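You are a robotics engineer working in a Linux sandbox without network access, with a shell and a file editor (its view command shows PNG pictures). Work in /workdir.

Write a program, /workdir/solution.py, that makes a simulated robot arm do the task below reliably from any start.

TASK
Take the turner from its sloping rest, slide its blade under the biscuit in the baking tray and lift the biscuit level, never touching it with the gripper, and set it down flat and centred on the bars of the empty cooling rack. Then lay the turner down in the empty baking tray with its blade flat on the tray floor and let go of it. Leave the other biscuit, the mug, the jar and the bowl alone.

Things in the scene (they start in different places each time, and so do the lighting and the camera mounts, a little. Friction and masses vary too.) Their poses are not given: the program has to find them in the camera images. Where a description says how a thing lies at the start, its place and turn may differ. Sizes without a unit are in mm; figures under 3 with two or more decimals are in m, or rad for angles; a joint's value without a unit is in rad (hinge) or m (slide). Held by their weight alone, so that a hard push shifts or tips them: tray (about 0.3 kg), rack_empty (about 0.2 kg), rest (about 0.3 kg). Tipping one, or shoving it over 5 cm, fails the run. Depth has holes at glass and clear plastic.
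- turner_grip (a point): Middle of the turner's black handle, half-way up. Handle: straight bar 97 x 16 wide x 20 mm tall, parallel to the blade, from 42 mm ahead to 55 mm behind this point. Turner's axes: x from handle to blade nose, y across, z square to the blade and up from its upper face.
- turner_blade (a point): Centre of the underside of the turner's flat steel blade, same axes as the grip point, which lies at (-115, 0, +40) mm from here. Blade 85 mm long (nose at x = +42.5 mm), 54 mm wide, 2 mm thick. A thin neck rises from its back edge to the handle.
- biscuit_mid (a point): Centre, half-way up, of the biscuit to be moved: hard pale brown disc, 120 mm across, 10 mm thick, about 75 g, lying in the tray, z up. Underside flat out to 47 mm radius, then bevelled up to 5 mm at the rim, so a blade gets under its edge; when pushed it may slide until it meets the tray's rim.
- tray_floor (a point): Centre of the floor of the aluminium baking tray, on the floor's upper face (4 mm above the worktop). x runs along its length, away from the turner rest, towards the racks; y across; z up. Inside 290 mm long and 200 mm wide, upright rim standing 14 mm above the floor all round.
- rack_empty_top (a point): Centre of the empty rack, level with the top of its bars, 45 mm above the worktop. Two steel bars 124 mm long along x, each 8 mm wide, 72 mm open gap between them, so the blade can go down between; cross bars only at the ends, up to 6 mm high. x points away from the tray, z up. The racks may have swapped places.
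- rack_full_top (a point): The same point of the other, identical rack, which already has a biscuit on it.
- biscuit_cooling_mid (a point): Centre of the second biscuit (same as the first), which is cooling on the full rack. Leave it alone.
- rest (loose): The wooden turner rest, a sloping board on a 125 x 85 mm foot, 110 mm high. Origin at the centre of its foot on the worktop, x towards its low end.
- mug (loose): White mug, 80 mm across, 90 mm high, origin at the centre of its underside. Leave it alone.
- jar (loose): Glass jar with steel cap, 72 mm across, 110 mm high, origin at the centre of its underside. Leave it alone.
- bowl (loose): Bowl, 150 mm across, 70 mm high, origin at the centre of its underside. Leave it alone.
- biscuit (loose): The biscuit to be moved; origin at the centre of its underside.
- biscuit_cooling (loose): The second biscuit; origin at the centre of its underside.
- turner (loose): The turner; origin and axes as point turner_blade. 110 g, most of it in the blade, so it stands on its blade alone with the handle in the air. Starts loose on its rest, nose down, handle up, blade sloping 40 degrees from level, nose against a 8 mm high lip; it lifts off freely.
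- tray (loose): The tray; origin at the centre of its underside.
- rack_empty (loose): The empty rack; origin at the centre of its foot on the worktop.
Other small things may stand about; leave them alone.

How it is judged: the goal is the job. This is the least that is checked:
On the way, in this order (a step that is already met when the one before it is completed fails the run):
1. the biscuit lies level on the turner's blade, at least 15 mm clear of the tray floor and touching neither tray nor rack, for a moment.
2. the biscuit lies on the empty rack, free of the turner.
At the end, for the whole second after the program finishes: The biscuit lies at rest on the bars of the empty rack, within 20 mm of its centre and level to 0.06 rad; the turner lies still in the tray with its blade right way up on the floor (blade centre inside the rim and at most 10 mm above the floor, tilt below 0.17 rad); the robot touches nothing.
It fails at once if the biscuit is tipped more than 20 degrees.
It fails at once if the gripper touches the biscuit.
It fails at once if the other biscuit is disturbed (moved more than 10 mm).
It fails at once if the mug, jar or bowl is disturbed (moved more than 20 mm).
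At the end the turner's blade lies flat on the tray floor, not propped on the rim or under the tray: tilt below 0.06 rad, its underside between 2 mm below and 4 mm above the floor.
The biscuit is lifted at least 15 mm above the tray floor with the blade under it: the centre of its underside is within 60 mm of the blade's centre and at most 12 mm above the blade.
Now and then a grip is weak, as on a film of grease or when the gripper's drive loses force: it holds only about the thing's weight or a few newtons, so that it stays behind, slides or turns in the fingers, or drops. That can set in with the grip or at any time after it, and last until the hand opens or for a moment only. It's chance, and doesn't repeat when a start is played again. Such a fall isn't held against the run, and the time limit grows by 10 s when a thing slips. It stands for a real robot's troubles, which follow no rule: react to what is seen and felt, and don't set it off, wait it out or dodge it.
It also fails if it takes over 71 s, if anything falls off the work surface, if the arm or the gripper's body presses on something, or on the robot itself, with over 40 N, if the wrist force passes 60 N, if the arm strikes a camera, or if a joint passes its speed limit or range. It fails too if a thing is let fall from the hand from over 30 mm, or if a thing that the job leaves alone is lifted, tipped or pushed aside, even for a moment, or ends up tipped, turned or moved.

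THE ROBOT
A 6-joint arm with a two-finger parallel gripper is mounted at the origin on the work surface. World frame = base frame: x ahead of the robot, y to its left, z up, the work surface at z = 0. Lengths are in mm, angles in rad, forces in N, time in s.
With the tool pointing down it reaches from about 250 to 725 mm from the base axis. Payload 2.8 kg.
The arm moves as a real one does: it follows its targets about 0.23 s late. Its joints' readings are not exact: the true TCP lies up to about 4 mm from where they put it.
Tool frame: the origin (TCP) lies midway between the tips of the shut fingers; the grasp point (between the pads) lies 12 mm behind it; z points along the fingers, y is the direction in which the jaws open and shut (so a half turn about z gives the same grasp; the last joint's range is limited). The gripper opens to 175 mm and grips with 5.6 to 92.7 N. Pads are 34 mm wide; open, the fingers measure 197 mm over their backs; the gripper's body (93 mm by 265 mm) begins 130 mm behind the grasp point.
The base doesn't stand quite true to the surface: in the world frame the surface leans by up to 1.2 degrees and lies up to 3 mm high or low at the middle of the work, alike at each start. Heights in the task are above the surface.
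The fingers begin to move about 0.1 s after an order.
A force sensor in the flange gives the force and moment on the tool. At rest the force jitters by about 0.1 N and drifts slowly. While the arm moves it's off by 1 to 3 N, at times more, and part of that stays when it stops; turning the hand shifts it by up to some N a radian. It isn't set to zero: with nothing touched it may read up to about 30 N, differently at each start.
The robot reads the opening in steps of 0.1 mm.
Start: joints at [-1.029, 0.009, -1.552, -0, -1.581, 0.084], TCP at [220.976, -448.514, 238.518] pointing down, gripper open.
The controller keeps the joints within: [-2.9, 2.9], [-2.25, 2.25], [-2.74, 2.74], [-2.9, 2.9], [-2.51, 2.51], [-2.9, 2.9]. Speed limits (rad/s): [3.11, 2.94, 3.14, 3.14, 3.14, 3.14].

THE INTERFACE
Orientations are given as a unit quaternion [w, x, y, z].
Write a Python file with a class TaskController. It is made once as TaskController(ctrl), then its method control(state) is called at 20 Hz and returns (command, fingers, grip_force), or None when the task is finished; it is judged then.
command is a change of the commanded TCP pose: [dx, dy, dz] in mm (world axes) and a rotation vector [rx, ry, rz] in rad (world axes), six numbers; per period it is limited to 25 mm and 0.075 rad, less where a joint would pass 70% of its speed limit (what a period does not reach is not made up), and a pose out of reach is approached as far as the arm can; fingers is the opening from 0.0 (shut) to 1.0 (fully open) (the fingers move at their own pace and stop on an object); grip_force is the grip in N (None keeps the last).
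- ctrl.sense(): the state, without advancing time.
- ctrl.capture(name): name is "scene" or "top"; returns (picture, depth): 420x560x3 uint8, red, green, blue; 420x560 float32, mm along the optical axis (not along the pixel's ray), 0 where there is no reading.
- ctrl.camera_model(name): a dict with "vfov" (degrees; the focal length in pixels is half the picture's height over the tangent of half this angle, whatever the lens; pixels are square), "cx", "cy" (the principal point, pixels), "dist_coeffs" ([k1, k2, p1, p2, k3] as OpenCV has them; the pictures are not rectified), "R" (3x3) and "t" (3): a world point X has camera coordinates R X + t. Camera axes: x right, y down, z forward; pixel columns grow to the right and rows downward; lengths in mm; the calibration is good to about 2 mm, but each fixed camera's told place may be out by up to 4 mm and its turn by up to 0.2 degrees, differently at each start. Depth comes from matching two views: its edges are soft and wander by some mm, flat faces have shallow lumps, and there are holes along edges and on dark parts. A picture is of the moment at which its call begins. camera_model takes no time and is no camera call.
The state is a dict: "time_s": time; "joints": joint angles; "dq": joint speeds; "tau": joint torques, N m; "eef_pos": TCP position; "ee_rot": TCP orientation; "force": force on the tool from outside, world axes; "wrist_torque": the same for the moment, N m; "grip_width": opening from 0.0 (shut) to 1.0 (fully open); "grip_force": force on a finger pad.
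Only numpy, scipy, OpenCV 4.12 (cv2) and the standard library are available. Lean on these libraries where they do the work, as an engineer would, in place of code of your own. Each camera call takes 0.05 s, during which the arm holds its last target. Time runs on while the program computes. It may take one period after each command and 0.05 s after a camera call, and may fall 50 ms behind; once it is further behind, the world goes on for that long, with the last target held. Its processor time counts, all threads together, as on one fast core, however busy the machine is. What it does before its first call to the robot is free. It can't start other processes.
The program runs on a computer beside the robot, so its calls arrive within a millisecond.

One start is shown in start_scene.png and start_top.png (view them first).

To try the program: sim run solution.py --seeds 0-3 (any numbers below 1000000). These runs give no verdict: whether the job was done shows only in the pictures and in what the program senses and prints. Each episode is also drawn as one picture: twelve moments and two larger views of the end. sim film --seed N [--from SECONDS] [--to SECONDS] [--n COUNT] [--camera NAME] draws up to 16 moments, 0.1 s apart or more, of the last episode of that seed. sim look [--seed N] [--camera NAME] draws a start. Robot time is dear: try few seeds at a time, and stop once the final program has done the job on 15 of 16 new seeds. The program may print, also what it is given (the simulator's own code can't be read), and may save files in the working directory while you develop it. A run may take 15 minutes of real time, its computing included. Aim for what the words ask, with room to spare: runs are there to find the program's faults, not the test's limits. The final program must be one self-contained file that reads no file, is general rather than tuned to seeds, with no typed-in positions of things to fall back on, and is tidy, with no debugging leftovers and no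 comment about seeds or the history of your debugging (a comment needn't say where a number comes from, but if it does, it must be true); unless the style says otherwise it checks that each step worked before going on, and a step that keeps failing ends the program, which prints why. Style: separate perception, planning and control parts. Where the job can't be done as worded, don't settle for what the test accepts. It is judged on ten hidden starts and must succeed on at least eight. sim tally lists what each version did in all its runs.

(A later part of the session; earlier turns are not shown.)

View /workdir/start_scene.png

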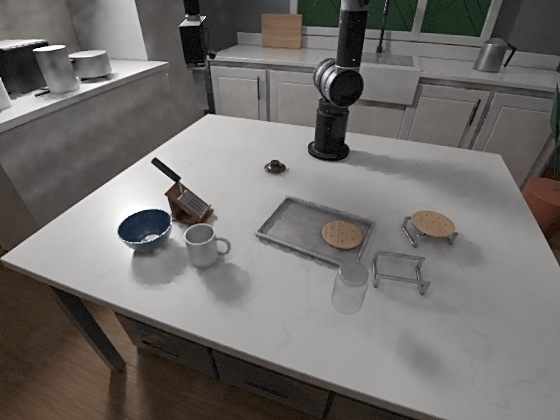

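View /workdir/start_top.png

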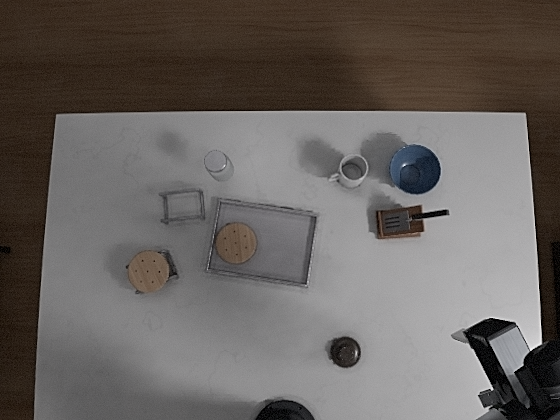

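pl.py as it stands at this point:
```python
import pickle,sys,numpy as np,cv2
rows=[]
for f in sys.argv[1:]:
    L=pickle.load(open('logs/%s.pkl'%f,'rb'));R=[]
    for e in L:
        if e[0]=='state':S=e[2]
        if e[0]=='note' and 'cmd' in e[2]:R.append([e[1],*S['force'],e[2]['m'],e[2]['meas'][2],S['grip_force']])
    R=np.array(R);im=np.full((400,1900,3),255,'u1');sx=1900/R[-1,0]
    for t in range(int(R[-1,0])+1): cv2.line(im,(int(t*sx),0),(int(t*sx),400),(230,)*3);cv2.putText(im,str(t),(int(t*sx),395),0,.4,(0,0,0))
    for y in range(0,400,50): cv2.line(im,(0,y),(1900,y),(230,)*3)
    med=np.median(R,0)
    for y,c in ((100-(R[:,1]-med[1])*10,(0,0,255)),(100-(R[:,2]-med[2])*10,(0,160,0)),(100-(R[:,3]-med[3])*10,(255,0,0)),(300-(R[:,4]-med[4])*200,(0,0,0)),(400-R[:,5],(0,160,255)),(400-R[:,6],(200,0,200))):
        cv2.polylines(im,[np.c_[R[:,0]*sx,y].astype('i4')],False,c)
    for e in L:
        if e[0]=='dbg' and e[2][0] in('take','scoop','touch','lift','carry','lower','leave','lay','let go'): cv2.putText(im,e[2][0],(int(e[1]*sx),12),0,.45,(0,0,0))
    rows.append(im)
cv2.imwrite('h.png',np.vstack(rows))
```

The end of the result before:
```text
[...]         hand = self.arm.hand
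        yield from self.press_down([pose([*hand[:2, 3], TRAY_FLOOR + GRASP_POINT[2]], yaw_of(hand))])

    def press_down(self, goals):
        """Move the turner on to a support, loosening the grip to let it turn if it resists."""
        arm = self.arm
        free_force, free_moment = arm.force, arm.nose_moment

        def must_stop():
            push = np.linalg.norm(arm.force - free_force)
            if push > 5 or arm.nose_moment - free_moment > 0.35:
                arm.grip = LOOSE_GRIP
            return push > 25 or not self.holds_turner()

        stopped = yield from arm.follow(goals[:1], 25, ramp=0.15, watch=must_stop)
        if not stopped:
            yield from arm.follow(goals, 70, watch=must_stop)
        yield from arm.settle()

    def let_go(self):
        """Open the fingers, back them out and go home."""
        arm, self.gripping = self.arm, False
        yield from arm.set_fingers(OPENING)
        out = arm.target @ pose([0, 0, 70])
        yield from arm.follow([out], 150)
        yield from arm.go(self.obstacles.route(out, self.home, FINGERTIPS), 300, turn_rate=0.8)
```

```bash
cd /workdir; rm -f logs/*.cap; grep -n -i -E "dbg|seed" solution.py; sim run solution.py --seeds 1000-1015 > r3.txt; grep -v -E "printed" r3.txt | sed 's/peaks (forces.*limit)://'
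```

```text
seed 1000: ran (34.27 s, 0.47 s of it while the program computed)
   {'wrist_N': 5.05, 'joint_speed': 0.6}
    Done: the biscuit lies 2 mm from the rack's centre, and the turner flat in the tray.
seed 1001: ran (35.17 s, 0.52 s of it while the program computed)
   {'wrist_N': 7.23, 'joint_speed': 0.52}
    Done: the biscuit lies 2 mm from the rack's centre, and the turner flat in the tray.
seed 1002: ran (34.25 s, 0.55 s of it while the program computed)
   {'wrist_N': 7.61, 'joint_speed': 0.55}
    Done: the biscuit lies 5 mm from the rack's centre, and the turner flat in the tray.
seed 1003: ran (34.32 s, 0.47 s of it while the program computed)
   {'wrist_N': 7.63, 'joint_speed': 0.47}
    Done: the biscuit lies 1 mm from the rack's centre, and the turner flat in the tray.
seed 1004: ran (34.33 s, 0.58 s of it while the program computed)
   {'wrist_N': 6.82, 'joint_speed': 0.55}
    Done: the biscuit lies 2 mm from the rack's centre, and the turner flat in the tray.
seed 1005: ran (35.0 s, 0.45 s of it while the program computed)
   {'wrist_N': 6.35, 'joint_speed': 0.49}
    Done: the biscuit lies 3 mm from the rack's centre, and the turner flat in the tray.
seed 1006: ran (42.72 s, 0.47 s of it while the program computed)
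   {'wrist_N': 5.85, 'joint_speed': 0.54}
    Done: the biscuit lies 3 mm from the rack's centre, and the turner flat in the tray.
seed 1007: ran (34.76 s, 0.51 s of it while the program computed)
   {'wrist_N': 7.82, 'joint_speed': 0.41}
    Done: the biscuit lies 3 mm from the rack's centre, and the turner flat in the tray.
seed 1008: ran (34.99 s, 0.49 s of it while the program computed)
   {'wrist_N': 6.22, 'joint_speed': 0.57}
    Done: the biscuit lies 4 mm from the rack's centre, and the turner flat in the tray.
seed 1009: ran (34.99 s, 0.64 s of it while the program computed)
   {'wrist_N': 8.08, 'joint_speed': 0.53}
    Done: the biscuit lies 1 mm from the rack's centre, and the turner flat in the tray.
seed 1010: ran (34.18 s, 0.53 s of it while the program computed)
   {'wrist_N': 7.83, 'joint_speed': 0.41}
    Done: the biscuit lies 3 mm from the rack's centre, and the turner flat in the tray.
seed 1011: ran (35.97 s, 0.57 s of it while the program computed)
   {'wrist_N': 4.49, 'joint_speed': 0.51}
    Done: the biscuit lies 3 mm from the rack's centre, and the turner flat in the tray.
seed 1012: ran (43.02 s, 0.52 s of it while the program computed)
   {'wrist_N': 8.51, 'joint_speed': 0.49}
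    Done: the biscuit lies 0 mm from the rack's centre, and the turner flat in the tray.
seed 1013: ran (35.03 s, 0.57 s of it while the program computed)
   {'wrist_N': 7.7, 'joint_speed': 0.52}
    Done: the biscuit lies 4 mm from the rack's centre, and the turner flat in the tray.
seed 1014: ran (41.66 s, 0.66 s of it while the program computed)
   {'wrist_N': 8.88, 'joint_speed': 0.61}
    Done: the biscuit lies 2 mm from the rack's centre, and the turner flat in the tray.
seed 1015: ran (34.99 s, 0.54 s of it while the program computed)
   {'wrist_N': 6.49, 'joint_speed': 0.54}
    Done: the biscuit lies 5 mm from the rack's centre, and the turner flat in the tray.
seed 1000 drawn, picture: /workdir/pics/film_70_1000.png
seed 1001 drawn, picture: /workdir/pics/film_70_1001.png
seed 1002 drawn, picture: /workdir/pics/film_70_1002.png
seed 1003 drawn, picture: /workdir/pics/film_70_1003.png
seed 1004 drawn, picture: /workdir/pics/film_70_1004.png
seed 1005 drawn, picture: /workdir/pics/film_70_1005.png
seed 1006 drawn, picture: /workdir/pics/film_70_1006.png
seed 1007 drawn, picture: /workdir/pics/film_70_1007.png
seed 1008 drawn, picture: /workdir/pics/film_70_1008.png
seed 1009 drawn, picture: /workdir/pics/film_70_1009.png
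seed 1010 drawn, picture: /workdir/pics/film_70_1010.png
seed 1011 drawn, picture: /workdir/pics/film_70_1011.png
seed 1012 drawn, picture: /workdir/pics/film_70_1012.png
seed 1013 drawn, picture: /workdir/pics/film_70_1013.png
seed 1014 drawn, picture: /workdir/pics/film_70_1014.png
seed 1015 drawn, picture: /workdir/pics/film_70_1015.png
16 run
```

```bash
cd /workdir; for s in $(seq 1000 1015); do sim look --seed $s --camera top; done > looks.txt; python3 - <<'E'
import cv2,numpy as np
t=[]
for i,l in enumerate(open('looks.txt')):
    a=cv2.resize(cv2.imread(l.split()[-1]),(600,450),interpolation=cv2.INTER_CUBIC);b=cv2.imread('pics/film_70_%d.png'%(1000+i))[675:1125,:600]
    d=np.clip(cv2.absdiff(a,b).astype(int)*3,0,255).astype('u1');sl=np.s_[130:370,100:520];b=b[sl].copy();cv2.putText(b,str(1000+i),(3,14),0,.5,(0,0,255))
    t.append(np.vstack([b,d[sl]]))
cv2.imwrite('h.png',np.vstack([np.hstack(t[i:i+4]) for i in range(0,16,4)]))
E
sim tally | tail -40
```

View /workdir/h.png

```text
versions 1-10: 29 runs
version 11, inj_F.py: 1 runs, on seeds 10; peak wrist force 5 N, highest fall 6 mm, largest shift of a thing to be left alone 1 mm
version 12, inj_G.py: 1 runs, on seeds 11; peak wrist force 5 N, highest fall 6 mm, largest shift of a thing to be left alone 0 mm
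version 13, dev.py: 12 runs, on seeds 100-111; peak wrist force 16 N, highest fall 2 mm, largest shift of a thing to be left alone 15 mm
version 14, dev.py: 4 runs, on seeds 110,240,251,267; peak wrist force 8 N, highest fall 0 mm, largest shift of a thing to be left alone 1 mm
version 15, inj_J.py: 1 runs, on seeds 13; peak wrist force 5 N, highest fall 0 mm, largest shift of a thing to be left alone 1 mm
version 16, inj_B.py: 1 runs, on seeds 110; peak wrist force 8 N, highest fall 0 mm, largest shift of a thing to be left alone 0 mm
version 17, inj_H.py: 1 runs, on seeds 12; peak wrist force 22 N, highest fall 28 mm, largest shift of a thing to be left alone 1 mm
version 18, inj_C.py: 1 runs, on seeds 102; peak wrist force 6 N, highest fall 0 mm, largest shift of a thing to be left alone 0 mm
version 19, inj_H.py: 1 runs, on seeds 12; peak wrist force 5 N, highest fall 102 mm, largest shift of a thing to be left alone 1 mm
version 20, inj_J.py: 1 runs, on seeds 14; peak wrist force 7 N, highest fall 72 mm, largest shift of a thing to be left alone 2 mm
version 21, inj_K.py: 1 runs, on seeds 15; peak wrist force 9 N, highest fall 14 mm, largest shift of a thing to be left alone 0 mm
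version 22, solution.py as it stands: 16 runs, on seeds 1000-1015; peak wrist force 9 N, highest fall 0 mm, largest shift of a thing to be left alone 4 mm
```

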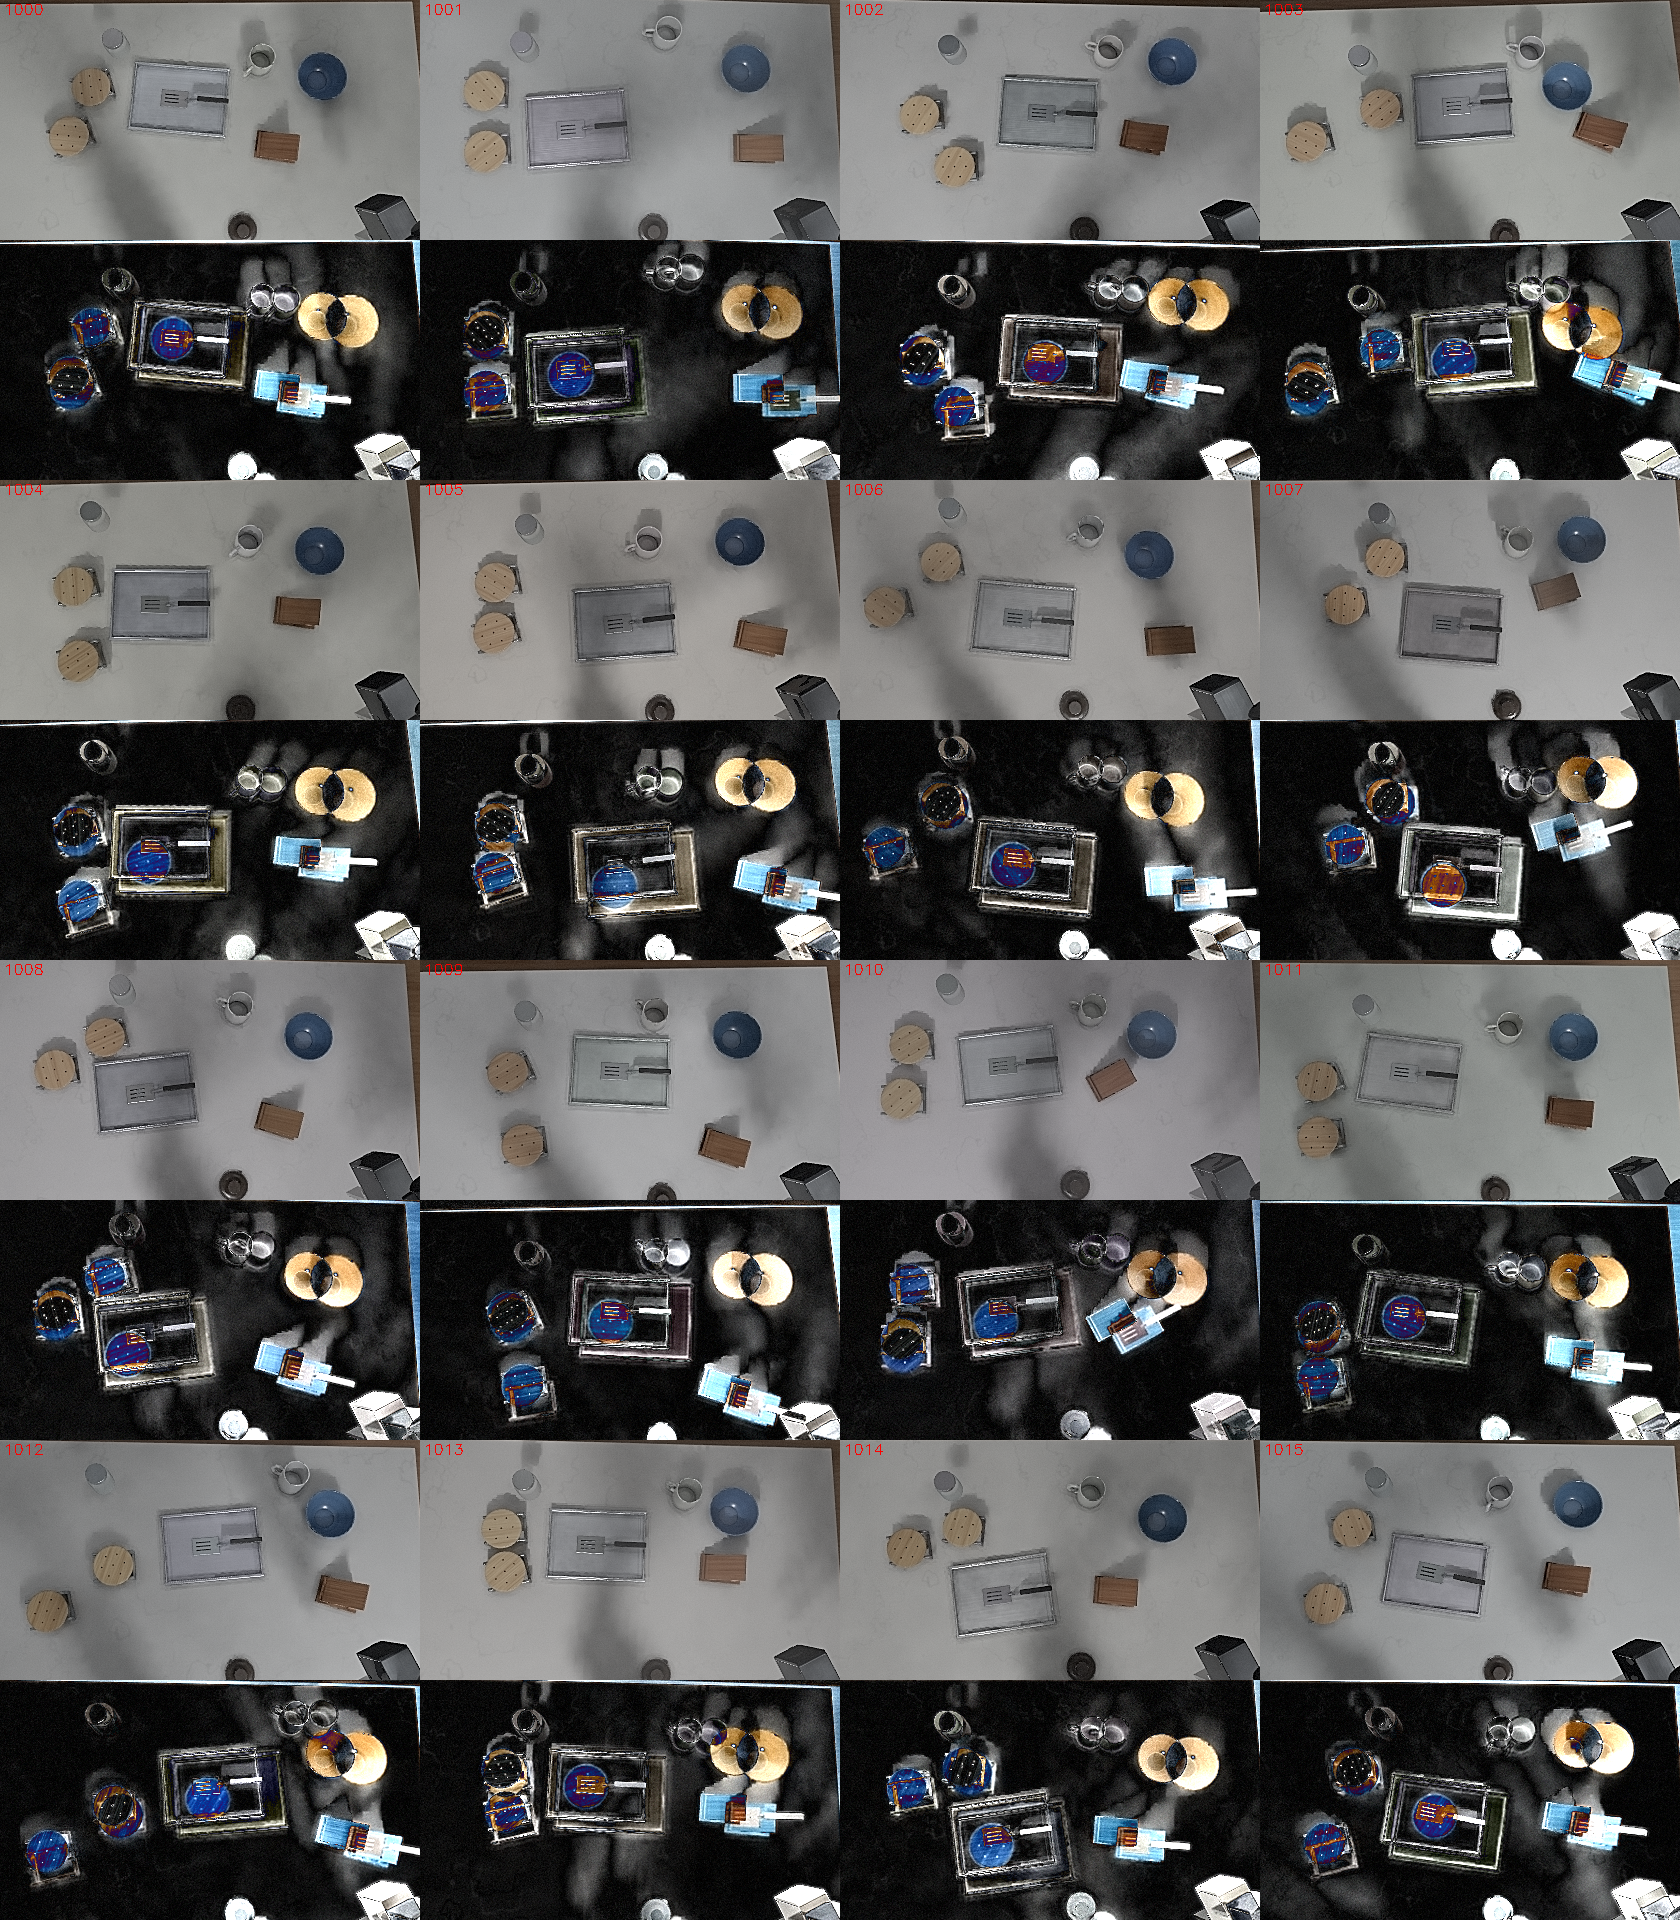

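```bash
cd /workdir; for s in $(seq 100 111) $(seq 1000 1015); do echo $s $(sim film --seed $s --from 0 --to 70 --n 2 --camera top); done > films.txt; head -3 films.txt; python3 -c "
import cv2;print(cv2.imread(open('films.txt').readline().split()[-1]).shape)"; sim tally | head -3
```

```text
100 picture: /workdir/pics/part_2_100.png
101 picture: /workdir/pics/part_3_101.png
102 picture: /workdir/pics/part_4_102.png
(450, 1200, 3)
versions 1-10: 29 runs
version 11, inj_F.py: 1 runs, on seeds 10; peak wrist force 5 N, highest fall 6 mm, largest shift of a thing to be left alone 1 mm
version 12, inj_G.py: 1 runs, on seeds 11; peak wrist force 5 N, highest fall 6 mm, largest shift of a thing to be left alone 0 mm
```

```bash
cd /workdir; python3 - <<'E'
import cv2,numpy as np
t=[]
for l in open('films.txt'):
    im=cv2.imread(l.split()[-1]);a,b=im[:,:600],im[:,600:]
    d=np.clip(cv2.absdiff(a,b).astype(int)*4+b//5,0,255).astype('u1')[135:370,110:490].copy();cv2.putText(d,l.split()[0],(3,14),0,.5,(0,0,255));t.append(d)
t+=[t[0]*0]*2
cv2.imwrite('h.png',np.vstack([np.hstack(t[i:i+5]) for i in range(0,30,5)]))
E
```

View /workdir/h.png

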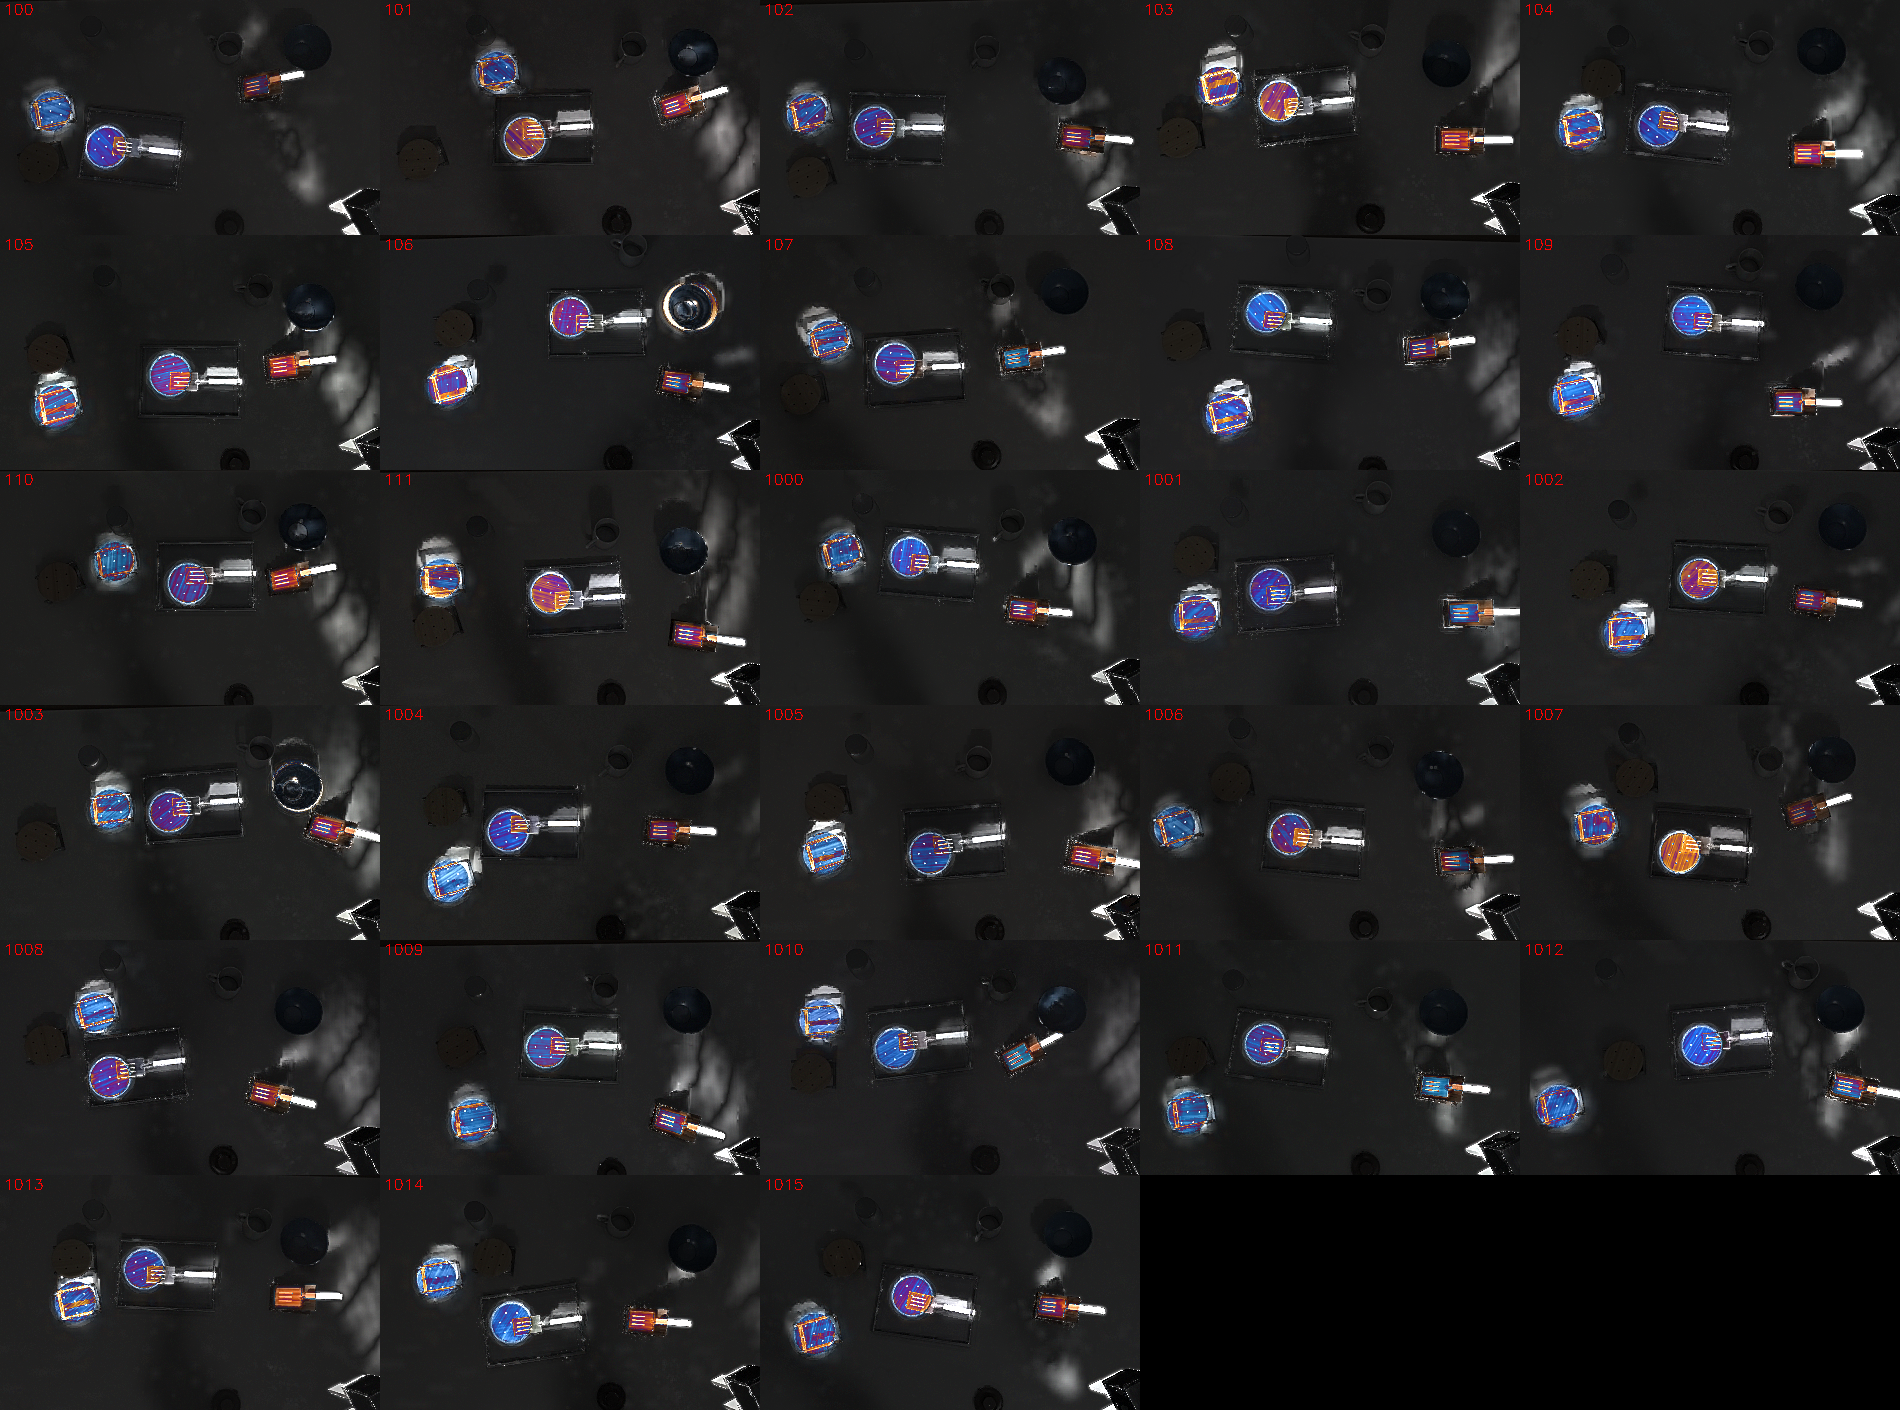

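```bash
cd /workdir; python3 pl.py 1923918; cp h.png f.png; for s in 106 1003; do sim film --seed $s --from 2 --to 13 --n 16 --camera scene; done > f.txt; python3 - <<'E'
import cv2,numpy as np
r=[]
for l in open('f.txt'):
    im=cv2.imread(l.split()[-1]);h,w=im.shape[0]//4,im.shape[1]//4
    t=[cv2.resize(im[i//4*h:(i//4+1)*h,i%4*w:(i%4+1)*w][50:150,55:174],None,fx=2,fy=2,interpolation=cv2.INTER_CUBIC) for i in range(16)]
    r+=[np.hstack(t[:8]),np.hstack(t[8:])]
f=cv2.imread('f.png');cv2.imwrite('h.png',np.vstack([x[:,:1900] for x in r]+[f]))
E
```

View /workdir/h.png

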